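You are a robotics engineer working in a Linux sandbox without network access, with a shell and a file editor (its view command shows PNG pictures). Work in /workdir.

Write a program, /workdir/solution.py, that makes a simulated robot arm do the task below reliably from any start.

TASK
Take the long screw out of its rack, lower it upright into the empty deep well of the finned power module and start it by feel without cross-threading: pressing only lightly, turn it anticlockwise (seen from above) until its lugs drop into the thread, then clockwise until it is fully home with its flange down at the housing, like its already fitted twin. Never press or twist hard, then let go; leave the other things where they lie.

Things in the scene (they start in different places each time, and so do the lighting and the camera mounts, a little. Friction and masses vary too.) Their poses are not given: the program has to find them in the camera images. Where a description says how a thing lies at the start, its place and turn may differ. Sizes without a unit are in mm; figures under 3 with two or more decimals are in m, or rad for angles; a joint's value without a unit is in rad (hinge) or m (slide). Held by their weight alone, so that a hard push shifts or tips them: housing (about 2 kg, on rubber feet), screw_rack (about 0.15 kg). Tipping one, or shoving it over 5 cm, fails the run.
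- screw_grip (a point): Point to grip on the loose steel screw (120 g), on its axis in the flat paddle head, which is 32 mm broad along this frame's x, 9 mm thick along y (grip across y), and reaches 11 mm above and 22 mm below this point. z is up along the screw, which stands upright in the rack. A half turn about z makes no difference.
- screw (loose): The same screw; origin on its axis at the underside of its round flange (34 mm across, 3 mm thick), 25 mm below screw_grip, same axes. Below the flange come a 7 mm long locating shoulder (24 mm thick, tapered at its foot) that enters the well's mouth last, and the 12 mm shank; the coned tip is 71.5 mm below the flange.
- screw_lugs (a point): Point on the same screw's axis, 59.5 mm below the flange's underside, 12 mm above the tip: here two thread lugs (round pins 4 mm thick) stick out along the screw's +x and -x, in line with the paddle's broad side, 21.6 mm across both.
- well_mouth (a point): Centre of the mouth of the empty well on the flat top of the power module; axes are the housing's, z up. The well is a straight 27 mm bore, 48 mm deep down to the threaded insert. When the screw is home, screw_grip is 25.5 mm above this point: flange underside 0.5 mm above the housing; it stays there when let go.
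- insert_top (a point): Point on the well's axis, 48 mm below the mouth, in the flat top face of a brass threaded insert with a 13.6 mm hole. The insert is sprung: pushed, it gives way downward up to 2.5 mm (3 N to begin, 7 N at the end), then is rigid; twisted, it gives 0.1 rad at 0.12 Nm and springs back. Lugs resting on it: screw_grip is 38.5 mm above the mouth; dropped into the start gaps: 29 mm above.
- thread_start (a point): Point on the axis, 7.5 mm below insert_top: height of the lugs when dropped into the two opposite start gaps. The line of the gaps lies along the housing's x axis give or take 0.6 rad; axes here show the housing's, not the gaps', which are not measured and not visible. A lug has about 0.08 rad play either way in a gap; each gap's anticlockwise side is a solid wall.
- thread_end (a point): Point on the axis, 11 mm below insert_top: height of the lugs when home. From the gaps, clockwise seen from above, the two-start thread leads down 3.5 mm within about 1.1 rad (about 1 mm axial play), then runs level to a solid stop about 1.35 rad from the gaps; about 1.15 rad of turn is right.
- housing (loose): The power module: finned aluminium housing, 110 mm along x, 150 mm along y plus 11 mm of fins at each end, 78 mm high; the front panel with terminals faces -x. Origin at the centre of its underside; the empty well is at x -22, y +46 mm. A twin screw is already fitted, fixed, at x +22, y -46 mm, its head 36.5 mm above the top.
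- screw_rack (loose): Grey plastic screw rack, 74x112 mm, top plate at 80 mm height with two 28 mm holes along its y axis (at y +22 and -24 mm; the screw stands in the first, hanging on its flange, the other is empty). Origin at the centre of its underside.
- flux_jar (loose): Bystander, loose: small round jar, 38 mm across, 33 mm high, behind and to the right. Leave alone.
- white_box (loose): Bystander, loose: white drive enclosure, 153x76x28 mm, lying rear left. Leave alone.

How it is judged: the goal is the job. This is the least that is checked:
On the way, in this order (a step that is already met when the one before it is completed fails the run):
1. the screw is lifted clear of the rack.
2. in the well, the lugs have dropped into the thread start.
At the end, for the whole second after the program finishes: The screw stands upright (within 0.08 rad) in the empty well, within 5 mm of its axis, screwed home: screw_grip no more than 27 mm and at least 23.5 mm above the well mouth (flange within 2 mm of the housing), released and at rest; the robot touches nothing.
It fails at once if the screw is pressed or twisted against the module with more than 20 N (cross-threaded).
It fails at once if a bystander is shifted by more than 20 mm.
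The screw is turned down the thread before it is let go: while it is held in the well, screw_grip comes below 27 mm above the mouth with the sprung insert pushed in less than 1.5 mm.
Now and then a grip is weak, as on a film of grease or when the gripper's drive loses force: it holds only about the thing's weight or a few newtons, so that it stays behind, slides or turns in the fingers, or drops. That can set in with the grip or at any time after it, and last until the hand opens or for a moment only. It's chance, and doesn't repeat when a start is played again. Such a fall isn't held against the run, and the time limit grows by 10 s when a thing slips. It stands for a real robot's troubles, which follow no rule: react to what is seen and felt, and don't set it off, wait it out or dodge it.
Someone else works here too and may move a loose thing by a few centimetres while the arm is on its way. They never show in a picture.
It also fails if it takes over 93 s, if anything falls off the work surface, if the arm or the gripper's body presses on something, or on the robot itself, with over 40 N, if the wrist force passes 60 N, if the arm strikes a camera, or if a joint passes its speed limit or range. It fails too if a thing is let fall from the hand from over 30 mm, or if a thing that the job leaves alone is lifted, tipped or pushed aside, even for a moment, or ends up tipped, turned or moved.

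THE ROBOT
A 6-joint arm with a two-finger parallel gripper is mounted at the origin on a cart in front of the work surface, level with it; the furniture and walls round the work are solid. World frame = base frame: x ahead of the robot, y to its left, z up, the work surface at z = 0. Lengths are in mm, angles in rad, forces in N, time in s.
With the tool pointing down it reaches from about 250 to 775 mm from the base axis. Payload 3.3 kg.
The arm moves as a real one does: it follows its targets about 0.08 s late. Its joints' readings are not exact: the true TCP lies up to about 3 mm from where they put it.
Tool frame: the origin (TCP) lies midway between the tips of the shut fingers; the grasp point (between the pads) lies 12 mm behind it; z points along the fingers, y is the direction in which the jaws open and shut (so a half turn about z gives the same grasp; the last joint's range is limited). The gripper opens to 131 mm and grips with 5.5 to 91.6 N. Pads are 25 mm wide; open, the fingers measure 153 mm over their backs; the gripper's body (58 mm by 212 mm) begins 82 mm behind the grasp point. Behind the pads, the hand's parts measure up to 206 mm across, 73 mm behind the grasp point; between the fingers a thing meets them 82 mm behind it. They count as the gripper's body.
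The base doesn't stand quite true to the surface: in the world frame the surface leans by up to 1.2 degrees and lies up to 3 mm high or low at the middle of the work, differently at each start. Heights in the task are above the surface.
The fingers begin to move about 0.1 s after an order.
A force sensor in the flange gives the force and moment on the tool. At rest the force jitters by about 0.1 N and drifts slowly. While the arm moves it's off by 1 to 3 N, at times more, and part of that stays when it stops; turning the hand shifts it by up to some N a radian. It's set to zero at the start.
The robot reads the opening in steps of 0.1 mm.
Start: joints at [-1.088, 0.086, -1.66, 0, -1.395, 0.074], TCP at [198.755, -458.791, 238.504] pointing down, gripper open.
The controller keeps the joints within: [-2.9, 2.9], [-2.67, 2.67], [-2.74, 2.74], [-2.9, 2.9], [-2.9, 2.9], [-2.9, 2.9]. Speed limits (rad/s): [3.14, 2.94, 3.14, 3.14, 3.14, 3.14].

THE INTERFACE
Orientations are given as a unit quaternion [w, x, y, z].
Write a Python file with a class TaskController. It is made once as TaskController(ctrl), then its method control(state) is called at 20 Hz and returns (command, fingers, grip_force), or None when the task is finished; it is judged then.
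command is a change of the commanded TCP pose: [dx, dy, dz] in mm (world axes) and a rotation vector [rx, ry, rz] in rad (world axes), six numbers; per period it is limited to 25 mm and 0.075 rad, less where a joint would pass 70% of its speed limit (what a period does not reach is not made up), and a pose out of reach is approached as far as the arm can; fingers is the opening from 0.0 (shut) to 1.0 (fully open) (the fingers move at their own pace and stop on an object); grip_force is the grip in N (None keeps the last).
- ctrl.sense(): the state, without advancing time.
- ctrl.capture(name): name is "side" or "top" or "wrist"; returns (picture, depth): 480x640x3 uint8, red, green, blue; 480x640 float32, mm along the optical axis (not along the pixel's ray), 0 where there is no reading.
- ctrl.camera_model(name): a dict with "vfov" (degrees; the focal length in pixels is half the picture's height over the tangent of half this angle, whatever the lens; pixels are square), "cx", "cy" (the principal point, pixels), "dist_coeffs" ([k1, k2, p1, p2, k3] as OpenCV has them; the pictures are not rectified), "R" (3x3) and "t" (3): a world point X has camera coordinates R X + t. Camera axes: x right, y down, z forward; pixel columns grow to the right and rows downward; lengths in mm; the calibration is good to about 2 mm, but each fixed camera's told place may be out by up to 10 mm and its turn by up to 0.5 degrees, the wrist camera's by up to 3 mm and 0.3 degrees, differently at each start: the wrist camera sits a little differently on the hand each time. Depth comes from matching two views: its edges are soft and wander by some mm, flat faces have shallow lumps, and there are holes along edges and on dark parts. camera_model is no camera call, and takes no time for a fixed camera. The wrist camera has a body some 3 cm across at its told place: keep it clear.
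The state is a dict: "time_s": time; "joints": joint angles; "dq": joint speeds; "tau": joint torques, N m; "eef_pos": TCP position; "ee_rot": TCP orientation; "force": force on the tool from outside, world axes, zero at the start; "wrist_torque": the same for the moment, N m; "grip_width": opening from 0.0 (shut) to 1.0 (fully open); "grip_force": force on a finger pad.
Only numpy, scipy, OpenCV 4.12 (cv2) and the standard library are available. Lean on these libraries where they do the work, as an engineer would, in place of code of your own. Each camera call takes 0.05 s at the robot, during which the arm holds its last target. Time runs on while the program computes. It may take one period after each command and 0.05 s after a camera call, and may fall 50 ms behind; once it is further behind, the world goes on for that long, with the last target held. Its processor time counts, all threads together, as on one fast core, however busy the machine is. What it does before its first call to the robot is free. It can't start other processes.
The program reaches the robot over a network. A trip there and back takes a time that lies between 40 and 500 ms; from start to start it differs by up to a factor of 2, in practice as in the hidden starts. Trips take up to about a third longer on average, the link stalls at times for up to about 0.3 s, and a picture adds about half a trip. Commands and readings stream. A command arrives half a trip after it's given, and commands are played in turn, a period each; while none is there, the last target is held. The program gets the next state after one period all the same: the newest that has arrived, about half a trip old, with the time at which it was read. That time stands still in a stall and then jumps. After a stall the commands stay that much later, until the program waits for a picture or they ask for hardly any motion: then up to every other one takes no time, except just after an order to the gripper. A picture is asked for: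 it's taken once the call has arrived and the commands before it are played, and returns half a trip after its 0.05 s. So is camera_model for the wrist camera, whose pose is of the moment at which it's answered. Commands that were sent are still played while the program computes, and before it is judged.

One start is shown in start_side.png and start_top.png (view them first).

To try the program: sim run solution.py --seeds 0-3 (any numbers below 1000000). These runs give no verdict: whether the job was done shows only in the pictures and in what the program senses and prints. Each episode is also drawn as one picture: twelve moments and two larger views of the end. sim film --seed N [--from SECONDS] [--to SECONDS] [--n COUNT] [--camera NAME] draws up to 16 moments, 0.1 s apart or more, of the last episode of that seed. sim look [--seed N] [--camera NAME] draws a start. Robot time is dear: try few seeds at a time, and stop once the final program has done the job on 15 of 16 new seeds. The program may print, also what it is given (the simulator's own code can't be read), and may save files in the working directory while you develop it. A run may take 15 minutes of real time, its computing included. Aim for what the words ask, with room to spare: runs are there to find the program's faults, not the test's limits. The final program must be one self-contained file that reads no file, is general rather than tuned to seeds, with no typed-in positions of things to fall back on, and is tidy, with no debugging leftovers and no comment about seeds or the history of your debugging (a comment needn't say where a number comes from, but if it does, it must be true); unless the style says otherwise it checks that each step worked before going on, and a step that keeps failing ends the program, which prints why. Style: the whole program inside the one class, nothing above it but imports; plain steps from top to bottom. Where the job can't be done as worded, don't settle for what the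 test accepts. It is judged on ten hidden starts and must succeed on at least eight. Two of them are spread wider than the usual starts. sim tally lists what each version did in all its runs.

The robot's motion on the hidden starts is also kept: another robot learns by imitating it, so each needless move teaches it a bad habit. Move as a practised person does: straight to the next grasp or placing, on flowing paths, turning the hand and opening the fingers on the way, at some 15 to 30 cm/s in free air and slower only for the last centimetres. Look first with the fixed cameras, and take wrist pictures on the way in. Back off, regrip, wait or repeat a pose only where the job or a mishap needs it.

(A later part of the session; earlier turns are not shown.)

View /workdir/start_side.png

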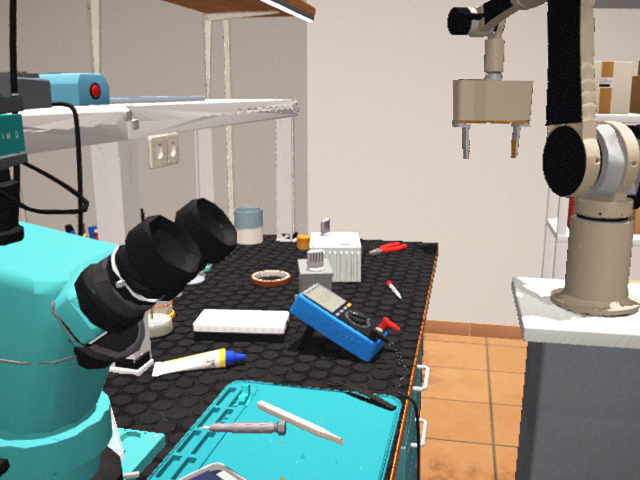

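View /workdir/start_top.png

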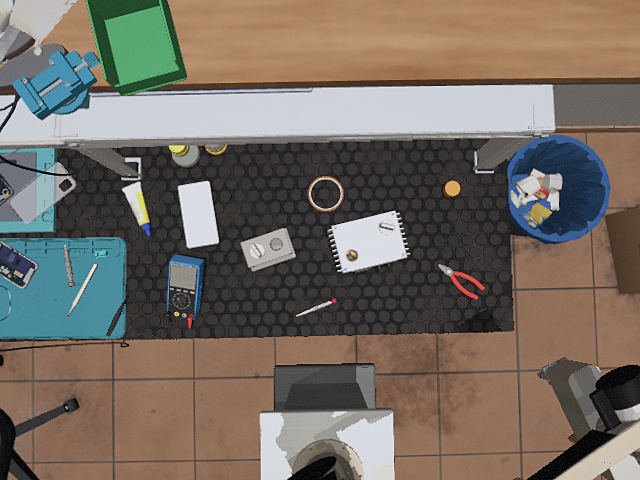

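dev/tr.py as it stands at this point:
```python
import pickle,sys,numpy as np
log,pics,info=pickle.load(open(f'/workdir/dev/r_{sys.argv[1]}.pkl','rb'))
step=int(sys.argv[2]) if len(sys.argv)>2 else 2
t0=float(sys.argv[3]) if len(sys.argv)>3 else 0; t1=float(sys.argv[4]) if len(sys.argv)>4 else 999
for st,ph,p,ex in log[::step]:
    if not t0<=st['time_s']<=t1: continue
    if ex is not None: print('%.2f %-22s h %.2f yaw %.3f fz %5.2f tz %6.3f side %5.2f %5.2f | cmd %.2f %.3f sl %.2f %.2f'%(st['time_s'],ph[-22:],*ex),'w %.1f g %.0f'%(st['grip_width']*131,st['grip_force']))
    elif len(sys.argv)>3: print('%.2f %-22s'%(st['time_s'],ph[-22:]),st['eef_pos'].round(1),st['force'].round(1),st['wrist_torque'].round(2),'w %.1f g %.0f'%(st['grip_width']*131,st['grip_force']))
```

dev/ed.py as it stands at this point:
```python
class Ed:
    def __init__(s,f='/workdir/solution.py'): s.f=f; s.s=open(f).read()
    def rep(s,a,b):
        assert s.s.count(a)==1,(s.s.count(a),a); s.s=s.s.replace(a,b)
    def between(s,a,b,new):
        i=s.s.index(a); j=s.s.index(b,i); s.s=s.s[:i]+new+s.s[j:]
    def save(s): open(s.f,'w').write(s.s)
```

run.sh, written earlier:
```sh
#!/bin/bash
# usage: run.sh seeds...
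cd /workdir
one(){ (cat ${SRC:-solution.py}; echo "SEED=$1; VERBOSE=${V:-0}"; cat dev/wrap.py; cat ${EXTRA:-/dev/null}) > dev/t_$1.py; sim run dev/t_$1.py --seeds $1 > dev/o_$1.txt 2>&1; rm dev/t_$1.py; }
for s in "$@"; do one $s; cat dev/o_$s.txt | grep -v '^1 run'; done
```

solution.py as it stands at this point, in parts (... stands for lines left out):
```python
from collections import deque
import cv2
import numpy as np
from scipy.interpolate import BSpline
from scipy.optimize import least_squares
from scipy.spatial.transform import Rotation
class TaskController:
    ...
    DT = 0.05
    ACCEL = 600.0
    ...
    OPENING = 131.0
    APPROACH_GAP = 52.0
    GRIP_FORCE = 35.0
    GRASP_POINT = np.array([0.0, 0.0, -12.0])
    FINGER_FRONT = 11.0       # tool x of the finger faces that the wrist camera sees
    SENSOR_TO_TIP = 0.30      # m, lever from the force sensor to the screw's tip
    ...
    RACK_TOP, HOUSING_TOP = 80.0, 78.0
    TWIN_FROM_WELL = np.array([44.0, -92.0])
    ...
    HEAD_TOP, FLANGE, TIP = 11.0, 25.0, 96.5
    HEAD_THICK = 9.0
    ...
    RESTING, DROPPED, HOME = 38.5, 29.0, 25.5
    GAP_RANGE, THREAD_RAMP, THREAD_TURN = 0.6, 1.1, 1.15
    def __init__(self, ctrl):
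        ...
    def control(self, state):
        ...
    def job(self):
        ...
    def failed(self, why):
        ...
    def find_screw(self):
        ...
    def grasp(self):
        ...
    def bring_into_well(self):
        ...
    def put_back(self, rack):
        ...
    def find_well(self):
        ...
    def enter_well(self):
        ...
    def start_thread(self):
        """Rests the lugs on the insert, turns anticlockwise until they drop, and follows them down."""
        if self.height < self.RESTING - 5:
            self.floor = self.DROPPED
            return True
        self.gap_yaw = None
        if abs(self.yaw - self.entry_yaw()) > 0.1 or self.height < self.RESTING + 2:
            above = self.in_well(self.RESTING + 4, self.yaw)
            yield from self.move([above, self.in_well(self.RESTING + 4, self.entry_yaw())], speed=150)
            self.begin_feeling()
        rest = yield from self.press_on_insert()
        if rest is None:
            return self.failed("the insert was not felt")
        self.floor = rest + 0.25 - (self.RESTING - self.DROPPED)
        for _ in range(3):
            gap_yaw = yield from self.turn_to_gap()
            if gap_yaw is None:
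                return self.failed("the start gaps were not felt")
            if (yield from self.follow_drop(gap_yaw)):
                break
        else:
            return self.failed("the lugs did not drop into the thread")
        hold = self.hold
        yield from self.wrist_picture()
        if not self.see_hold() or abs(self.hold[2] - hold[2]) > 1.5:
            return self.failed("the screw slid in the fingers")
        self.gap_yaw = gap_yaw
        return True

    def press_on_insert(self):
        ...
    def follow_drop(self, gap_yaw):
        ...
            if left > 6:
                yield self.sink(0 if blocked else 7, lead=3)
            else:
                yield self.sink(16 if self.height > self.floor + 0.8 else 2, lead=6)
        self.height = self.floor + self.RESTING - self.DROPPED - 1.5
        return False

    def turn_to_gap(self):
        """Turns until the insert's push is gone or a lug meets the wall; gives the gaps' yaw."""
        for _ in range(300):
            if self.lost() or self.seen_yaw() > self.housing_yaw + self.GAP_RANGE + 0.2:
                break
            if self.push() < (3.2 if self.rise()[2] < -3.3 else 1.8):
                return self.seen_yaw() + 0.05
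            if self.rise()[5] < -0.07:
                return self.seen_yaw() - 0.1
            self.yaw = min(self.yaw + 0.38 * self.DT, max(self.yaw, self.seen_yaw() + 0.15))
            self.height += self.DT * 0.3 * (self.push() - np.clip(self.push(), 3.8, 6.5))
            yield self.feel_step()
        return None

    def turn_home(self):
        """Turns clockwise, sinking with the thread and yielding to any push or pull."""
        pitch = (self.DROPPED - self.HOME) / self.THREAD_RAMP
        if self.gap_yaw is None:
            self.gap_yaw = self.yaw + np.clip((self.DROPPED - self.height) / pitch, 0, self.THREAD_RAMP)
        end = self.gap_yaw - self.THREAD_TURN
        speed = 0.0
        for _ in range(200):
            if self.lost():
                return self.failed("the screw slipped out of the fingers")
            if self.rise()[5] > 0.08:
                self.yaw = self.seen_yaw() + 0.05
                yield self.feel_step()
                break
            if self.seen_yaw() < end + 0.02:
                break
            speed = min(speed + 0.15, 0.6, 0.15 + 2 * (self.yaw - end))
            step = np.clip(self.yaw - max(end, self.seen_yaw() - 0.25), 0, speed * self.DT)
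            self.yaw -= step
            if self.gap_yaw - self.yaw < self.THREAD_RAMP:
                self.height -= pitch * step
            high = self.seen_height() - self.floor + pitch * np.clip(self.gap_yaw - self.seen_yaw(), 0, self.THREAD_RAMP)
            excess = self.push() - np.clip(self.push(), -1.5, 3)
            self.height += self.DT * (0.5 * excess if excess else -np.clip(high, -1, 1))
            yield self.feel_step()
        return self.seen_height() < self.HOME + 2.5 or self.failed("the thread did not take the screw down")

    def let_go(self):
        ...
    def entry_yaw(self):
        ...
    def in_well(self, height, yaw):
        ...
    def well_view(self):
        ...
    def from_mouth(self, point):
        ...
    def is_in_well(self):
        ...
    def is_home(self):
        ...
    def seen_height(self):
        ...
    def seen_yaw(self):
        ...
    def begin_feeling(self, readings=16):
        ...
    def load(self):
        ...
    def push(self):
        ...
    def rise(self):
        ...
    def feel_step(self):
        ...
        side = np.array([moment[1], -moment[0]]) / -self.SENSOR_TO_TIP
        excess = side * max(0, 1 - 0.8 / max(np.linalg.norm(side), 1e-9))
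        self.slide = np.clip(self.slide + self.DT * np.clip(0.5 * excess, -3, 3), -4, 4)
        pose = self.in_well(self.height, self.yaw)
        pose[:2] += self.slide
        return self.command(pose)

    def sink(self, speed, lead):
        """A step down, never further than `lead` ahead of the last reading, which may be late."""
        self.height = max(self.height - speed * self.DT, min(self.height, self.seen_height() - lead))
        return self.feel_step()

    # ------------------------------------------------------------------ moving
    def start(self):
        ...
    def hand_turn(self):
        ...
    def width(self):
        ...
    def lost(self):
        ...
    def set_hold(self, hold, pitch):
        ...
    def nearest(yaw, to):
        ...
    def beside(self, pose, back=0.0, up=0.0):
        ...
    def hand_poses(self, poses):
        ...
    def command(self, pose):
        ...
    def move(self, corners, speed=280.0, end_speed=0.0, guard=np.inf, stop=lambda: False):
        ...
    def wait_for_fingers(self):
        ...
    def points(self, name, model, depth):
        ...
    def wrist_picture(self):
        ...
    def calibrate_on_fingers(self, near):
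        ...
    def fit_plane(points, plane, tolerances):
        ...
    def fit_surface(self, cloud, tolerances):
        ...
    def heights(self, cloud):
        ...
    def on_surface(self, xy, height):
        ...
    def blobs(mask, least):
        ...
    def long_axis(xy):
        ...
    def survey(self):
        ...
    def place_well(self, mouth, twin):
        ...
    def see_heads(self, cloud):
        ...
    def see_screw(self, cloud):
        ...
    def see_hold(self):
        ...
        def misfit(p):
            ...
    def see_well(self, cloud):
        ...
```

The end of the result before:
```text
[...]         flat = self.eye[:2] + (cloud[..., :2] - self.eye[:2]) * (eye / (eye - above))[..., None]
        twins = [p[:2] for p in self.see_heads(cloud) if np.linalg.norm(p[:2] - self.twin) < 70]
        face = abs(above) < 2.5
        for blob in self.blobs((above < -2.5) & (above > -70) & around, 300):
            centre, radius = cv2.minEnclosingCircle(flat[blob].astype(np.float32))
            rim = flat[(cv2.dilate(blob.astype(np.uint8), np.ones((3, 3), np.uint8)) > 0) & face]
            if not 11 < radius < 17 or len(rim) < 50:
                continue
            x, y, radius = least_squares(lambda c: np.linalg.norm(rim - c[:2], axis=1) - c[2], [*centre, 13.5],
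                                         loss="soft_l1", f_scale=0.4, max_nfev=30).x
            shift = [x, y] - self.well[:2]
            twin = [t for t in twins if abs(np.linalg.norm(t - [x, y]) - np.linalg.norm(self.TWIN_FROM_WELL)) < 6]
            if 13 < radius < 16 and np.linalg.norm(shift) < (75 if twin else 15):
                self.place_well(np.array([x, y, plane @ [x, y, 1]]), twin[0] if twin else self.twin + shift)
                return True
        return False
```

```bash
cd /workdir; cat > dev/off.py <<'E'
import sys,pickle,numpy as np; sys.path.insert(0,'/workdir')
from solution import TaskController
class C:
    def camera_model(s,n): return d['top'][1]
    def capture(s,n): return d['top'][0]
for k in range(30):
    d=pickle.load(open(f'/workdir/dev/g_{k}.pkl','rb')); t=TaskController(C()); t.survey()
    print(k,t.screw[:4].round(2),t.well.round(),round(t.housing_yaw,2),round(np.linalg.norm(t.twin-t.well[:2])),round(t.shelf_edge),round(t.shelf_under))
E
python3 dev/off.py
cat > dev/inj2.py <<'E'
_W=TaskController
class TaskController(_W):
    first=True
    def survey(s):
        _W.survey(s); y=s.screw[3]; c,n=np.cos(y),np.sin(y)
        if SEED==42: s.screw[:2]+=[40*c,40*n]
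        if SEED==43:
            s.screw[:2]+=[-30*n-15*c,30*c-15*n]; y=s.entry_yaw(); d=38*np.array([np.cos(y),np.sin(y)]); s.well[:2]+=d; s.twin=s.twin+d
    def grasp(s):
        if SEED in(40,41) and s.first:
            s.first=False; keep=s.screw; s.screw=s.beside(s.screw,back=4 if SEED==40 else -4); s.screw[4]=.1 if SEED==40 else -.1
        return (yield from _W.grasp(s))
E
EXTRA=dev/inj2.py dev/run.sh 40 41 42 43 | grep -v -e drawn -e printed | sed 's/(forces.*limit)//'
```

```text
0 [ 4.3972e+02 -8.1720e+01  1.0267e+02 -3.7000e-01] [411. 148.  78.] 0.23 104 715 342
1 [ 6.1823e+02  1.8320e+02  1.1747e+02 -1.9000e-01] [ 456. -103.   85.] -0.25 108 721 341
2 [517.92 212.79 119.68   0.66] [ 540. -156.   87.] -0.23 98 720 340
3 [ 4.1675e+02 -7.0670e+01  1.0906e+02 -2.4000e-01] [545. 152.  84.] 0.11 98 708 341
4 [ 5.8592e+02 -1.2371e+02  9.4440e+01 -2.1000e-01] [402. 152.  74.] -0.1 108 716 343
5 [4.5680e+02 2.1544e+02 9.8060e+01 8.0000e-02] [ 445. -107.   71.] -0.14 102 714 343
6 [ 4.3457e+02 -1.6502e+02  1.0317e+02  4.0000e-02] [551. 122.  84.] -0.17 101 712 342
7 [ 4.7948e+02 -1.6390e+02  1.0762e+02 -3.9000e-01] [519. 214.  78.] 0.21 100 730 342
8 [ 5.3562e+02  1.5108e+02  1.1274e+02 -2.7000e-01] [527. -32.  86.] 0.26 98 718 341
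9 [461.68  62.88 117.11  -1.26] [538. -26.  89.] 0.0 103 719 340
10 [5.4375e+02 6.4760e+01 1.0100e+02 2.0000e-02] [ 492. -105.   72.] -0.21 106 723 343
11 [455.91  76.48 100.48  -0.64] [ 586. -108.   75.] -0.27 107 702 342
12 [ 591.88 -111.95  108.44   -0.86] [469. 141.  84.] -0.08 104 727 341
13 [541.38 -51.85 104.89  -0.85] [394. 238.  75.] -0.16 106 711 342
14 [ 5.9738e+02 -2.0019e+02  1.0744e+02  1.5000e-01] [475.  97.  78.] 0.27 109 711 342
15 [5.1496e+02 1.3287e+02 1.0732e+02 2.5000e-01] [418. -48.  77.] -0.21 103 715 343
16 [ 546.52 -170.56  111.31   -0.6 ] [553. 194.  80.] -0.08 104 712 342
17 [529.46 179.87 110.55  -0.91] [ 605. -233.   75.] -0.04 106 705 341
18 [ 5.7690e+02 -1.9904e+02  9.7170e+01  2.5000e-01] [474. 187.  73.] -0.22 101 714 342
19 [ 4.9559e+02 -1.7894e+02  9.7100e+01 -1.4000e-01] [554. 211.  77.] -0.27 104 718 342
20 [ 4.9465e+02 -2.0545e+02  1.2005e+02  1.9000e-01] [387. 143.  86.] 0.09 101 708 342
21 [5.0567e+02 9.2130e+01 1.1688e+02 9.0000e-02] [632. -30.  89.] -0.21 106 729 341
22 [ 5.3129e+02 -1.7194e+02  1.0598e+02  3.6000e-01] [438. 132.  79.] 0.13 102 716 342
23 [650.61 182.43 109.21  -0.7 ] [572. -27.  83.] -0.21 103 713 342
24 [ 5.8432e+02 -2.0038e+02  9.1550e+01 -1.0000e-02] [443. 178.  72.] 0.04 111 703 344
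25 [ 5.7505e+02  3.7470e+01  9.6900e+01 -1.8000e-01] [ 526. -114.   72.] -0.05 102 714 342
26 [5.4565e+02 1.2542e+02 9.7710e+01 3.0000e-02] [418. -50.  72.] 0.18 106 707 342
27 [ 587.81 -100.27  106.81    0.78] [492. 143.  81.] -0.08 104 716 343
28 [512.73  79.86 106.29  -1.99] [ 514. -108.   78.] -0.33 103 710 343
29 [5.6201e+02 6.6600e+01 9.7540e+01 4.3000e-01] [ 384. -176.   77.] -0.05 106 713 342
seed 40: ran (19.79 s, 0.15 s of it while the program computed)
  peaks : {'wrist_N': 6.26, 'joint_speed': 0.42}
    Done: the screw is home.
    end h-floor -0.18 fz 0.3 gap -0.74 | final h 25.3 hold [  3.05 -11.84   0.09] maxq6 2.58 npics 6
seed 41: ran (23.6 s, 0.11 s of it while the program computed)
  peaks : {'wrist_N': 14.67, 'joint_speed': 0.21}; upsets: ['housing was moved 15 mm at 7.5 s']
    Done: the screw is home.
    end h-floor -0.34 fz 2.4 gap -0.27 | final h 25.2 hold [ -4.34 -11.83  -0.08] maxq6 1.08 npics 6
seed 42: ran (23.6 s, 0.1 s of it while the program computed)
  peaks : {'wrist_N': 4.01, 'joint_speed': 0.2}
    Done: the screw is home.
    end h-floor -0.03 fz 0.3 gap 0.21 | final h 25.2 hold [ -1.17 -11.31   0.  ] maxq6 0.63 npics 6
seed 43: ran (22.91 s, 0.12 s of it while the program computed)
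  peaks : {'wrist_N': 3.27, 'joint_speed': 0.23}
    Done: the screw is home.
    end h-floor 0.04 fz 0.1 gap -0.44 | final h 25.2 hold [  0.06 -11.9    0.  ] maxq6 1.42 npics 7
```

```bash
cd /workdir; python3 dev/tr.py 40 3 10.5 | head -42 | cut -c1-120; echo; python3 dev/tr.py 41 4 10.5 | cut -c1-120 | awk '{f=$8<0?-$8:$8} 1' | head -58
cat > dev/inj3.py <<'E'
_W=TaskController
class TaskController(_W):
    def turn_home(s):
        s.height=s.floor+1.5
        for _ in range(10): yield s.feel_step()
        z=np.median(s.loads,axis=0)[5]; out=[]
        for i in range(60):
            s.yaw+=.005; yield s.feel_step()
            t=np.mean(list(s.loads)[-3:],axis=0)[5]-z
            if i%3==0: out.append('%.2f:%.2f'%(s.seen_yaw()-s.gap_yaw,t))
            if t<-.05: break
        print(' '.join(out),'wall',s.seen_yaw()-s.gap_yaw,'gap',s.gap_yaw-s.housing_yaw)
        raise RuntimeError('x')
E
cp dev/r_41.pkl dev/r_941.pkl; EXTRA=dev/inj3.py dev/run.sh 40 17 | grep -v -e drawn -e printed | sed 's/(forces.*limit)//'
```

```text
10.58 o_well/enter_well/move h 77.29 yaw -0.960 fz  0.52 tz  0.002 side -0.05  0.02 | cmd 93.33 -0.960 sl 0.00 0.00 w 8.
10.73 o_well/enter_well/move h 66.58 yaw -0.960 fz  0.31 tz  0.001 side -0.04 -0.02 | cmd 93.33 -0.960 sl 0.00 0.00 w 8.
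10.89 thread/press_on_insert h 56.31 yaw -0.960 fz -0.87 tz  0.005 side  0.03  0.03 | cmd 52.18 -0.960 sl 0.00 0.00 w 8.
11.04 thread/press_on_insert h 52.41 yaw -0.960 fz -0.09 tz  0.018 side -0.06  0.05 | cmd 49.93 -0.960 sl 0.00 0.00 w 8.
11.19 thread/press_on_insert h 52.08 yaw -0.960 fz  0.04 tz  0.007 side  0.06  0.05 | cmd 47.68 -0.960 sl 0.00 0.00 w 8.
11.34 thread/press_on_insert h 49.58 yaw -0.960 fz -0.12 tz -0.008 side -0.02 -0.04 | cmd 45.43 -0.960 sl 0.00 0.00 w 8.
11.49 thread/press_on_insert h 47.02 yaw -0.960 fz  0.10 tz  0.000 side  0.00  0.03 | cmd 43.18 -0.960 sl 0.00 0.00 w 8.
11.64 thread/press_on_insert h 44.80 yaw -0.960 fz  0.62 tz  0.005 side -0.65  0.55 | cmd 40.93 -0.960 sl -0.00 0.00 w 8
11.79 thread/press_on_insert h 42.43 yaw -0.961 fz -0.00 tz  0.013 side -1.40  1.44 | cmd 39.98 -0.960 sl -0.05 0.05 w 8
11.94 thread/press_on_insert h 40.43 yaw -0.961 fz -0.05 tz  0.003 side -1.70  1.94 | cmd 39.38 -0.960 sl -0.13 0.14 w 8
12.09 thread/press_on_insert h 40.10 yaw -0.961 fz  0.17 tz  0.004 side -2.04  1.98 | cmd 38.78 -0.960 sl -0.23 0.25 w 8
12.24 thread/press_on_insert h 39.55 yaw -0.961 fz  0.50 tz -0.003 side -2.24  2.06 | cmd 38.18 -0.960 sl -0.35 0.36 w 8
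12.39 thread/press_on_insert h 38.93 yaw -0.961 fz  0.75 tz  0.002 side -2.37  2.23 | cmd 37.58 -0.960 sl -0.48 0.48 w 8
12.54 thread/press_on_insert h 38.47 yaw -0.961 fz  1.79 tz -0.000 side -2.27  1.30 | cmd 37.23 -0.960 sl -0.61 0.58 w 8
12.68 thread/press_on_insert h 37.94 yaw -0.960 fz  2.65 tz  0.018 side -1.70  0.12 | cmd 37.00 -0.960 sl -0.70 0.60 w 8
12.84 art_thread/turn_to_gap h 37.71 yaw -0.960 fz  3.16 tz  0.023 side -1.32 -0.28 | cmd 36.97 -0.903 sl -0.74 0.60 w 8
12.98 art_thread/turn_to_gap h 37.06 yaw -0.935 fz  3.39 tz -0.006 side -1.12  0.04 | cmd 36.95 -0.846 sl -0.77 0.59 w 8
13.13 art_thread/turn_to_gap h 35.39 yaw -0.880 fz  4.71 tz  0.003 side -0.62  0.32 | cmd 36.95 -0.789 sl -0.78 0.59 w 8
13.29 art_thread/turn_to_gap h 35.13 yaw -0.820 fz  3.28 tz  0.056 side -0.30 -0.06 | cmd 36.94 -0.732 sl -0.78 0.59 w 8
13.43 art_thread/follow_drop h 34.65 yaw -0.767 fz  0.27 tz  0.015 side  0.34  0.18 | cmd 35.31 -0.736 sl -0.78 0.59 w 8
13.58 art_thread/follow_drop h 34.46 yaw -0.729 fz  0.18 tz  0.026 side  0.36  0.26 | cmd 32.91 -0.736 sl -0.78 0.59 w 8
13.74 art_thread/follow_drop h 33.75 yaw -0.735 fz -0.40 tz -0.029 side  1.43  0.89 | cmd 30.51 -0.736 sl -0.75 0.61 w 8
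13.87 art_thread/follow_drop h 32.50 yaw -0.735 fz -0.40 tz -0.042 side  0.95  0.65 | cmd 29.51 -0.736 sl -0.69 0.65 w 8
14.03 art_thread/follow_drop h 30.80 yaw -0.736 fz -0.14 tz -0.019 side -1.18  0.23 | cmd 29.21 -0.736 sl -0.70 0.65 w 8
14.18 art_thread/follow_drop h 30.54 yaw -0.736 fz  0.16 tz  0.028 side -2.42 -0.09 | cmd 28.91 -0.736 sl -0.79 0.65 w 8
14.33 turn_home              h 29.48 yaw -0.736 fz  0.18 tz  0.030 side -2.40  0.06 | cmd 28.79 -0.743 sl -0.88 0.65 w 8
14.68 turn_home              h 29.43 yaw -0.736 fz  1.13 tz  0.014 side -1.90  0.16 | cmd 28.59 -0.811 sl -0.96 0.66 w 8
14.83 turn_home              h 28.62 yaw -0.763 fz  2.50 tz -0.013 side -1.45  0.86 | cmd 28.39 -0.901 sl -1.03 0.68 w 8
15.00 turn_home              h 26.69 yaw -0.852 fz  4.70 tz -0.049 side -0.86  1.87 | cmd 28.18 -0.991 sl -1.07 0.75 w 8
15.12 turn_home              h 26.59 yaw -0.927 fz  5.52 tz -0.045 side -1.15  1.82 | cmd 28.07 -1.081 sl -1.12 0.84 w 8
15.30 turn_home              h 26.43 yaw -1.032 fz  4.08 tz -0.025 side -0.88  1.77 | cmd 27.92 -1.171 sl -1.17 0.93 w 8
15.44 turn_home              h 26.34 yaw -1.118 fz  4.28 tz -0.021 side  0.04  0.15 | cmd 27.73 -1.261 sl -1.18 0.94 w 8
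15.60 turn_home              h 26.12 yaw -1.213 fz  4.01 tz  0.005 side  0.26  0.24 | cmd 27.53 -1.351 sl -1.18 0.94 w 8
15.75 turn_home              h 25.91 yaw -1.303 fz  3.39 tz -0.009 side  0.34  0.25 | cmd 27.28 -1.441 sl -1.18 0.94 w 8
15.88 turn_home              h 25.70 yaw -1.383 fz  2.39 tz -0.003 side  0.50  0.13 | cmd 27.14 -1.531 sl -1.18 0.94 w 8
16.05 turn_home              h 25.61 yaw -1.483 fz  3.60 tz  0.006 side  0.18  0.22 | cmd 26.88 -1.621 sl -1.18 0.94 w 8
16.20 turn_home              h 25.57 yaw -1.573 fz  5.44 tz  0.003 side  0.28  0.23 | cmd 26.71 -1.709 sl -1.18 0.94 w 8
16.35 turn_home              h 25.52 yaw -1.663 fz  7.17 tz  0.020 side -0.07  0.44 | cmd 26.75 -1.777 sl -1.18 0.94 w 8
16.50 turn_home              h 25.50 yaw -1.742 fz  6.33 tz  0.023 side -0.20  0.66 | cmd 26.87 -1.827 sl -1.18 0.94 w 8
16.65 turn_home              h 25.52 yaw -1.801 fz  5.39 tz  0.023 side  0.10  0.51 | cmd 27.08 -1.863 sl -1.18 0.94 w 8
16.80 turn_home              h 25.55 yaw -1.844 fz  2.66 tz -0.009 side  0.81  0.27 | cmd 27.18 -1.886 sl -1.18 0.94 w 8
16.94 et_go/wait_for_fingers h 26.56 yaw -1.874 fz -1.02 tz -0.031 side  2.44 -0.04 | cmd 27.20 -1.886 sl -1.13 0.95 w 8

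10.50 g_into_well/enter_well h 100.02 yaw -0.960 fz  0.12 tz -0.003 side -0.02  0.12 | cmd 97.02 -0.960 sl 0.00 0.00 w 8
10.70 g_into_well/enter_well h 99.50 yaw -0.960 fz  0.15 tz  0.003 side -0.01  0.14 | cmd 96.50 -0.960 sl 0.00 0.00 w 8.
10.90 g_into_well/enter_well h 98.28 yaw -0.960 fz  0.34 tz -0.002 side  0.01  0.07 | cmd 95.69 -0.960 sl 0.00 0.00 w 8.
11.10 g_into_well/enter_well h 96.77 yaw -0.960 fz  0.41 tz -0.002 side  0.04  0.10 | cmd 94.49 -0.960 sl 0.00 0.00 w 8.
11.30 g_into_well/enter_well h 95.27 yaw -0.960 fz  0.31 tz -0.002 side  0.04  0.08 | cmd 93.29 -0.960 sl 0.00 0.00 w 8.
11.50 o_well/enter_well/move h 94.04 yaw -0.960 fz  0.46 tz -0.007 side  0.05  0.06 | cmd 93.29 -0.960 sl 0.00 0.00 w 8.
11.69 o_well/enter_well/move h 92.37 yaw -0.960 fz  0.74 tz -0.001 side  0.03  0.04 | cmd 93.29 -0.960 sl 0.00 0.00 w 8.
11.90 o_well/enter_well/move h 80.33 yaw -0.959 fz  0.02 tz  0.005 side  0.04  0.10 | cmd 93.29 -0.960 sl 0.00 0.00 w 8.
12.09 o_well/enter_well/move h 66.22 yaw -0.962 fz  1.37 tz  0.019 side  0.94 -0.86 | cmd 93.29 -0.960 sl 0.00 0.00 w 8.
12.30 thread/press_on_insert h 54.39 yaw -0.964 fz -0.62 tz  0.010 side  0.14 -0.00 | cmd 51.44 -0.960 sl 0.01 -0.01 w 8
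12.50 thread/press_on_insert h 52.77 yaw -0.962 fz -0.57 tz  0.002 side  0.09  0.03 | cmd 48.44 -0.960 sl 0.01 -0.01 w 8
12.69 thread/press_on_insert h 51.33 yaw -0.961 fz -0.23 tz -0.006 side  0.05 -0.02 | cmd 45.44 -0.960 sl 0.01 -0.01 w 8
12.90 thread/press_on_insert h 48.09 yaw -0.960 fz -0.65 tz -0.005 side  0.09  0.01 | cmd 42.55 -0.960 sl 0.01 -0.01 w 8
13.10 thread/press_on_insert h 44.46 yaw -0.960 fz  0.18 tz  0.010 side  0.65 -0.43 | cmd 40.30 -0.960 sl 0.01 -0.01 w 8
13.28 thread/press_on_insert h 41.70 yaw -0.960 fz  0.15 tz  0.006 side  1.48 -1.03 | cmd 39.90 -0.960 sl 0.06 -0.05 w 8
13.50 thread/press_on_insert h 40.75 yaw -0.960 fz  0.07 tz  0.017 side  2.14 -1.50 | cmd 39.10 -0.960 sl 0.20 -0.15 w 8
13.70 thread/press_on_insert h 40.14 yaw -0.960 fz  0.52 tz  0.002 side  2.02 -1.50 | cmd 38.30 -0.960 sl 0.34 -0.25 w 8
13.90 thread/press_on_insert h 39.06 yaw -0.960 fz  0.66 tz  0.011 side  2.30 -1.78 | cmd 37.50 -0.960 sl 0.51 -0.37 w 8
14.10 thread/press_on_insert h 38.39 yaw -0.959 fz  2.08 tz  0.007 side  1.97 -1.79 | cmd 36.83 -0.960 sl 0.66 -0.50 w 8
14.30 art_thread/turn_to_gap h 37.69 yaw -0.959 fz  3.07 tz -0.015 side  1.29 -1.62 | cmd 36.59 -0.941 sl 0.76 -0.61 w 8
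14.50 art_thread/turn_to_gap h 37.21 yaw -0.959 fz  3.79 tz -0.032 side  0.88 -1.54 | cmd 36.58 -0.865 sl 0.82 -0.70 w 8
14.70 art_thread/turn_to_gap h 36.46 yaw -0.890 fz  4.89 tz -0.007 side  0.98 -0.91 | cmd 36.58 -0.789 sl 0.85 -0.74 w 8
14.88 art_thread/turn_to_gap h 35.70 yaw -0.820 fz  6.08 tz -0.016 side  1.11 -1.53 | cmd 36.58 -0.713 sl 0.91 -0.81 w 8
15.08 art_thread/turn_to_gap h 35.36 yaw -0.744 fz 11.54 tz -0.039 side  0.57 -1.27 | cmd 36.77 -0.637 sl 0.95 -0.88 w 8
15.30 art_thread/turn_to_gap h 35.19 yaw -0.662 fz 15.01 tz -0.030 side  0.41 -0.98 | cmd 37.22 -0.561 sl 0.96 -0.92 w 8
15.50 art_thread/turn_to_gap h 35.25 yaw -0.586 fz 13.20 tz  0.010 side  1.14 -1.04 | cmd 37.64 -0.485 sl 0.99 -0.95 w 8
15.70 art_thread/turn_to_gap h 35.17 yaw -0.510 fz 11.61 tz  0.044 side  2.00 -1.35 | cmd 37.98 -0.409 sl 1.10 -1.03 w 8
15.89 art_thread/turn_to_gap h 34.83 yaw -0.437 fz  8.79 tz  0.054 side  1.94 -2.00 | cmd 38.20 -0.333 sl 1.25 -1.15 w 8
16.08 art_thread/turn_to_gap h 34.39 yaw -0.364 fz  4.88 tz  0.064 side  2.31 -2.63 | cmd 38.24 -0.257 sl 1.41 -1.33 w 8
16.29 art_thread/follow_drop h 33.97 yaw -0.285 fz  0.45 tz  0.014 side  3.02 -3.00 | cmd 35.84 -0.270 sl 1.62 -1.56 w 8
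16.48 art_thread/follow_drop h 34.16 yaw -0.260 fz -0.93 tz -0.050 side  1.21 -2.91 | cmd 32.64 -0.270 sl 1.76 -1.77 w 8
16.70 art_thread/follow_drop h 34.01 yaw -0.268 fz  0.87 tz -0.033 side  0.40 -1.38 | cmd 29.44 -0.270 sl 1.80 -1.89 w 8
16.90 art_thread/follow_drop h 31.46 yaw -0.269 fz -0.02 tz -0.022 side  0.09 -0.40 | cmd 29.04 -0.270 sl 1.83 -1.92 w 8
17.08 art_thread/follow_drop h 30.24 yaw -0.270 fz -0.02 tz -0.003 side -1.21  0.27 | cmd 28.64 -0.270 sl 1.82 -1.92 w 8
17.30 art_thread/follow_drop h 30.09 yaw -0.270 fz  0.33 tz  0.003 side -2.90  1.05 | cmd 28.24 -0.270 sl 1.67 -1.87 w 8
17.77 turn_home              h 29.01 yaw -0.270 fz  1.92 tz  0.003 side -1.92  0.89 | cmd 28.13 -0.315 sl 1.55 -1.82 w 8
17.96 turn_home              h 28.63 yaw -0.294 fz  2.86 tz  0.005 side -1.50  0.29 | cmd 27.83 -0.435 sl 1.46 -1.78 w 8
18.17 turn_home              h 27.78 yaw -0.380 fz  3.43 tz  0.044 side -0.13  3.03 | cmd 27.47 -0.555 sl 1.42 -1.69 w 8
18.36 turn_home              h 27.47 yaw -0.480 fz  2.83 tz  0.051 side  0.09  3.64 | cmd 27.16 -0.675 sl 1.42 -1.41 w 8
18.57 turn_home              h 27.41 yaw -0.604 fz  2.41 tz  0.043 side -0.06  3.47 | cmd 26.92 -0.795 sl 1.42 -1.14 w 8
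18.77 turn_home              h 27.38 yaw -0.724 fz  2.21 tz -0.015 side -1.01  3.60 | cmd 26.64 -0.915 sl 1.38 -0.86 w 8
18.96 turn_home              h 26.55 yaw -0.839 fz  2.20 tz -0.038 side -2.64  3.90 | cmd 26.40 -1.035 sl 1.22 -0.56 w 8
19.15 turn_home              h 25.55 yaw -0.954 fz  2.75 tz -0.022 side -0.79  2.73 | cmd 26.17 -1.155 sl 1.08 -0.31 w 8
19.37 turn_home              h 25.34 yaw -1.083 fz  7.30 tz  0.017 side  1.01  2.24 | cmd 26.22 -1.268 sl 1.13 -0.14 w 8
19.57 turn_home              h 25.33 yaw -1.203 fz  7.55 tz  0.044 side  1.31  1.93 | cmd 26.44 -1.346 sl 1.21 -0.01 w 8
19.76 turn_home              h 25.34 yaw -1.300 fz  6.87 tz  0.026 side  1.40  1.58 | cmd 26.78 -1.397 sl 1.29 0.10 w 8.
19.96 turn_home              h 25.36 yaw -1.369 fz  5.82 tz -0.010 side  1.51  1.23 | cmd 27.09 -1.420 sl 1.38 0.18 w 8.
20.17 et_go/wait_for_fingers h 26.36 yaw -1.413 fz  0.07 tz -0.009 side  2.38  0.47 | cmd 27.15 -1.420 sl 1.43 0.21 w 8.
20.33 et_go/wait_for_fingers h 27.15 yaw -1.421 fz -0.25 tz -0.007 side  2.06 -0.41 | cmd 27.15 -1.420 sl 1.43 0.21 w 8.
20.57 find_screw/move        h 27.48 yaw -1.420 fz  0.82 tz -0.042 side  0.32  0.17 | cmd 27.15 -1.420 sl 1.43 0.21 w 43
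20.77 find_screw/move        h 27.72 yaw -1.420 fz  0.98 tz -0.047 side  0.31  0.17 | cmd 27.15 -1.420 sl 1.43 0.21 w 51
20.96 find_screw/move        h 31.41 yaw -1.421 fz  0.23 tz -0.023 side  0.30  0.16 | cmd 27.15 -1.420 sl 1.43 0.21 w 52
21.16 find_screw/move        h 52.89 yaw -1.420 fz  0.53 tz -0.006 side  0.34  0.11 | cmd 27.15 -1.420 sl 1.43 0.21 w 52
21.37 find_screw/move        h 65.55 yaw -1.419 fz  0.71 tz  0.000 side  0.33  0.04 | cmd 27.15 -1.420 sl 1.43 0.21 w 52
21.57 find_screw/move        h 73.71 yaw -1.416 fz  0.26 tz -0.012 side -0.14  0.17 | cmd 27.15 -1.420 sl 1.43 0.21 w 52
21.76 find_screw/move        h 81.12 yaw -1.421 fz -0.04 tz  0.001 side -0.05 -0.05 | cmd 27.15 -1.420 sl 1.43 0.21 w 52
seed 40: ran (19.42 s, 0.06 s of it while the program computed)
  peaks : {'wrist_N': 2.84, 'joint_speed': 0.42}
    0.00:-0.00 0.00:-0.01 0.02:-0.00 0.03:0.01 0.05:-0.00 0.06:0.00 0.08:0.00 0.09:0.00 0.11:-0.01 0.12:0.00 0.14:-0.01 0.15:-0.01 0.17:-0.00 0.18:-0.00 0.20:-0.00 0.21:0.00 0.23:0.00 0.24:-0.01 0.26:0.00 0.27:0.00 wall 0.28090778751697765 gap -0.7143887743559669
    Stopped: x
    end h-floor 5.58 fz -0.6 gap -0.71 | final h 38.5 hold [ -0.97 -11.48   0.  ] maxq6 1.72 npics 5
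seed 17: ran (24.81 s, 0.11 s of it while the program computed)
  peaks : {'wrist_N': 8.39, 'joint_speed': 0.23}
      9.14 WEAK bring_into_well/enter_well/move 13.1 [ 594. -228.  184.]
      9.24 weak-end bring_into_well/enter_well/move 35.0 [ 597. -237.  181.]
    0.00:-0.01 0.00:-0.00 0.02:0.01 0.04:0.00 0.05:0.01 0.07:0.01 0.08:0.01 0.10:0.01 0.11:-0.00 0.12:-0.01 0.14:0.00 0.16:0.01 0.17:-0.00 0.18:-0.01 0.20:-0.00 0.22:-0.00 0.23:-0.01 0.24:-0.01 0.25:-0.00 0.27:-0.00 wall 0.2825067807508406 gap 0.41903945490435696
    Stopped: x
    end h-floor 5.46 fz -0.4 gap 0.42 | final h 38.5 hold [-0.78 -8.64  0.  ] maxq6 1.32 npics 6
```

```bash
cd /workdir; cat > dev/edit6.py <<'E'
from ed import Ed
e=Ed()
e.rep('''            return self.failed("the insert was not felt")
''','''            return self.failed("the insert was not felt")
        if abs(self.hold_pitch) > 0.035:
            return self.failed("the screw sits askew in the fingers")
''')
e.rep("yield from self.turn_to_gap()","yield from self.turn_to_gap(rest)")
e.rep("def turn_to_gap(self):","def turn_to_gap(self, rest):")
e.rep('''            self.height += self.DT * 0.3 * (self.push() - np.clip(self.push(), 3.8, 6.5))
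            yield self.feel_step()
''','''            yield self.track(rest - 1.4, least=3.5, most=7)
''')
e.between("            high = self.seen_height() - self.floor","        return self.seen_height() < self.HOME",'''            turned = np.clip(self.gap_yaw - self.seen_yaw(), 0, self.THREAD_RAMP)
            yield self.track(self.floor - pitch * turned, least=-1.5, most=3)
''')
e.rep('''    def sink(self''','''    def track(self, height, least, most):
        """A step that brings the measured height to `height`, unless the push leaves its bounds."""
        excess = self.push() - np.clip(self.push(), least, most)
        low = np.clip(height - self.seen_height(), -1.5, 1.5)
        self.height += self.DT * (0.5 * excess + (1.3 * low if low * excess >= 0 else 0))
        return self.feel_step()

    def sink(self''')
e.save()
E
cd dev; python3 edit6.py; cd ..
cat > dev/inj3.py <<'E'
_W=TaskController
class TaskController(_W):
    def probe(s,d,n,lim):
        for _ in range(12): yield s.feel_step()
        z=np.median(list(s.loads)[-5:],axis=0)[5]; out=[]
        for i in range(n):
            s.yaw+=d; yield s.feel_step()
            t=np.mean(list(s.loads)[-3:],axis=0)[5]-z
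            if i%4==0: out.append('%.2f:%.2f'%(s.seen_yaw()-s.gap_yaw,t))
            if abs(t)>lim: break
        print(' '.join(out),'| at',round(s.seen_yaw()-s.gap_yaw,3),'gap',round(s.gap_yaw-s.housing_yaw,2))
    def turn_home(s):
        h=s.height; s.height=s.floor+1.
        yield from s.probe(.006,110,.06)
        while s.yaw>s.gap_yaw: s.yaw-=.015; yield s.feel_step()
        s.height=h
        r=yield from _W.turn_home(s)
        yield from s.probe(-.006,80,.06)
        s.yaw+=.1
        for _ in range(8): yield s.feel_step()
        return r
E
EXTRA=dev/inj3.py dev/run.sh 40 12 | grep -v -e drawn -e printed | sed 's/(forces.*limit)//'; python3 dev/tr.py 12 1 | grep -e turn_to_gap -e follow | tail -42 | cut -c1-105
```

```text
seed 40: ran (28.26 s, 0.1 s of it while the program computed)
  peaks : {'wrist_N': 15.3, 'joint_speed': 0.42}
    0.00:-0.00 0.01:-0.01 0.03:0.01 0.06:0.01 0.08:0.00 0.10:0.01 0.13:0.01 0.15:0.01 0.18:-0.00 0.20:0.00 0.23:-0.00 0.25:-0.00 0.27:0.00 0.30:-0.00 0.32:0.01 0.34:-0.01 0.37:-0.02 0.39:-0.04 0.42:-0.06 | at 0.424 gap -0.71
    -1.15:-0.00 -1.16:-0.01 -1.18:0.00 -1.21:0.01 -1.23:0.02 -1.26:0.02 -1.28:0.05 -1.30:0.06 | at -1.316 gap -0.71
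    Done: the screw is home.
    end h-floor -0.55 fz 16.3 gap -0.71 | final h 25.3 hold [ -0.7  -11.75   0.  ] maxq6 2.77 npics 6
seed 12: ran (28.47 s, 0.05 s of it while the program computed)
  peaks : {'wrist_N': 24.37, 'joint_speed': 0.26}
    -0.00:0.00 0.01:-0.00 0.03:-0.01 0.05:-0.01 0.08:-0.00 0.10:-0.01 0.13:-0.00 0.15:-0.01 0.17:-0.01 0.20:-0.00 0.22:-0.00 0.24:-0.01 0.27:-0.01 0.29:-0.04 0.32:-0.03 0.34:-0.04 0.37:-0.05 | at 0.378 gap -0.45
    -1.15:0.00 -1.16:0.01 -1.18:0.00 -1.20:0.01 -1.23:0.03 -1.25:0.04 -1.27:0.06 | at -1.281 gap -0.45
    Done: the screw is home.
    end h-floor -0.58 fz 21.7 gap -0.45 | final h 25.3 hold [  0.19 -11.85   0.  ] maxq6 2.57 npics 6
13.17 art_thread/turn_to_gap h 36.68 yaw -0.892 fz  3.87 tz -0.001 side -0.95 -0.40 | cmd 36.24 -0.789 sl
13.21 art_thread/turn_to_gap h 36.66 yaw -0.876 fz  3.93 tz -0.004 side -0.97 -0.38 | cmd 36.25 -0.770 sl
13.27 art_thread/turn_to_gap h 36.65 yaw -0.854 fz  3.98 tz -0.012 side -0.97 -0.37 | cmd 36.27 -0.751 sl
13.32 art_thread/turn_to_gap h 36.65 yaw -0.835 fz  3.59 tz -0.009 side -1.03 -0.38 | cmd 36.29 -0.732 sl
13.37 art_thread/turn_to_gap h 36.63 yaw -0.816 fz  3.55 tz -0.013 side -1.04 -0.35 | cmd 36.31 -0.713 sl
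13.42 art_thread/turn_to_gap h 36.62 yaw -0.797 fz  3.74 tz -0.017 side -1.03 -0.33 | cmd 36.33 -0.694 sl
13.47 art_thread/turn_to_gap h 36.60 yaw -0.778 fz  3.65 tz -0.005 side -1.01 -0.32 | cmd 36.35 -0.675 sl
13.51 art_thread/turn_to_gap h 36.60 yaw -0.762 fz  3.85 tz -0.001 side -0.99 -0.29 | cmd 36.37 -0.656 sl
13.57 art_thread/turn_to_gap h 36.59 yaw -0.740 fz  4.05 tz -0.011 side -1.01 -0.25 | cmd 36.39 -0.637 sl
13.62 art_thread/turn_to_gap h 36.59 yaw -0.721 fz  4.12 tz -0.013 side -1.08 -0.18 | cmd 36.41 -0.618 sl
13.67 art_thread/turn_to_gap h 36.57 yaw -0.702 fz  3.87 tz -0.010 side -1.14 -0.14 | cmd 36.43 -0.599 sl
13.72 art_thread/turn_to_gap h 36.56 yaw -0.683 fz  3.84 tz -0.008 side -1.16 -0.12 | cmd 36.46 -0.580 sl
13.77 art_thread/turn_to_gap h 36.54 yaw -0.664 fz  3.87 tz -0.006 side -1.20 -0.11 | cmd 36.48 -0.561 sl
13.82 art_thread/turn_to_gap h 36.54 yaw -0.645 fz  4.01 tz  0.006 side -1.19 -0.14 | cmd 36.51 -0.542 sl
13.87 art_thread/turn_to_gap h 36.50 yaw -0.626 fz  4.43 tz -0.004 side -1.21 -0.14 | cmd 36.53 -0.523 sl
13.91 art_thread/turn_to_gap h 36.48 yaw -0.610 fz  4.54 tz -0.007 side -1.22 -0.20 | cmd 36.56 -0.504 sl
13.96 art_thread/turn_to_gap h 36.46 yaw -0.591 fz  4.03 tz -0.001 side -1.22 -0.27 | cmd 36.59 -0.485 sl
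14.01 art_thread/turn_to_gap h 36.44 yaw -0.572 fz  3.40 tz -0.002 side -1.24 -0.40 | cmd 36.59 -0.466 sl
14.07 art_thread/turn_to_gap h 36.38 yaw -0.550 fz  2.94 tz  0.013 side -1.12 -0.48 | cmd 36.58 -0.447 sl
14.11 art_thread/turn_to_gap h 36.36 yaw -0.534 fz  2.85 tz  0.018 side -1.01 -0.41 | cmd 36.56 -0.428 sl
14.17 art_thread/turn_to_gap h 36.32 yaw -0.512 fz  2.49 tz  0.021 side -1.00 -0.66 | cmd 36.53 -0.409 sl
14.21 art_thread/follow_drop h 36.24 yaw -0.496 fz  0.55 tz  0.025 side -0.89 -0.87 | cmd 36.18 -0.439 sl
14.27 art_thread/follow_drop h 36.14 yaw -0.474 fz -0.42 tz  0.018 side -0.54 -0.63 | cmd 35.83 -0.446 sl
14.32 art_thread/follow_drop h 36.09 yaw -0.455 fz  0.10 tz  0.022 side -0.22 -0.44 | cmd 35.48 -0.446 sl
14.37 art_thread/follow_drop h 36.09 yaw -0.436 fz  0.08 tz  0.017 side -0.19 -0.39 | cmd 35.13 -0.446 sl
14.41 art_thread/follow_drop h 36.09 yaw -0.424 fz -0.07 tz  0.010 side -0.22 -0.28 | cmd 34.78 -0.446 sl
14.47 art_thread/follow_drop h 36.01 yaw -0.432 fz  0.31 tz  0.012 side -0.33 -0.32 | cmd 34.43 -0.446 sl
14.49 art_thread/follow_drop h 35.96 yaw -0.437 fz  0.55 tz -0.004 side -0.52 -0.47 | cmd 34.08 -0.446 sl
14.57 art_thread/follow_drop h 35.75 yaw -0.444 fz  0.25 tz -0.007 side -0.69 -0.61 | cmd 33.73 -0.446 sl
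14.60 art_thread/follow_drop h 35.67 yaw -0.445 fz  0.04 tz  0.001 side -0.83 -0.75 | cmd 33.38 -0.446 sl
14.67 art_thread/follow_drop h 35.40 yaw -0.446 fz -0.09 tz -0.000 side -0.98 -0.89 | cmd 33.03 -0.446 sl
14.71 art_thread/follow_drop h 35.15 yaw -0.446 fz -0.05 tz -0.007 side -1.11 -0.99 | cmd 32.68 -0.446 sl
14.77 art_thread/follow_drop h 34.72 yaw -0.446 fz  0.07 tz -0.012 side -1.21 -0.98 | cmd 31.88 -0.446 sl
14.82 art_thread/follow_drop h 34.33 yaw -0.446 fz  0.19 tz -0.031 side -1.28 -0.93 | cmd 31.08 -0.446 sl
14.87 art_thread/follow_drop h 33.92 yaw -0.446 fz  0.40 tz -0.023 side -1.29 -0.92 | cmd 30.28 -0.446 sl
14.92 art_thread/follow_drop h 33.55 yaw -0.446 fz  0.34 tz -0.014 side -1.31 -0.92 | cmd 29.48 -0.446 sl
14.97 art_thread/follow_drop h 33.17 yaw -0.446 fz  0.06 tz -0.010 side -1.34 -0.89 | cmd 29.38 -0.446 sl
15.01 art_thread/follow_drop h 32.73 yaw -0.446 fz -0.22 tz -0.015 side -1.46 -0.80 | cmd 29.28 -0.446 sl
15.07 art_thread/follow_drop h 31.88 yaw -0.446 fz -0.25 tz -0.016 side -1.63 -0.52 | cmd 29.18 -0.446 sl
15.12 art_thread/follow_drop h 31.02 yaw -0.446 fz -0.25 tz -0.018 side -1.71 -0.16 | cmd 29.08 -0.446 sl
15.16 art_thread/follow_drop h 30.35 yaw -0.446 fz -0.45 tz -0.015 side -1.62 -0.05 | cmd 28.98 -0.446 sl
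15.20 art_thread/follow_drop h 29.80 yaw -0.446 fz -0.53 tz -0.003 side -1.41 -0.04 | cmd 28.88 -0.446 sl
```

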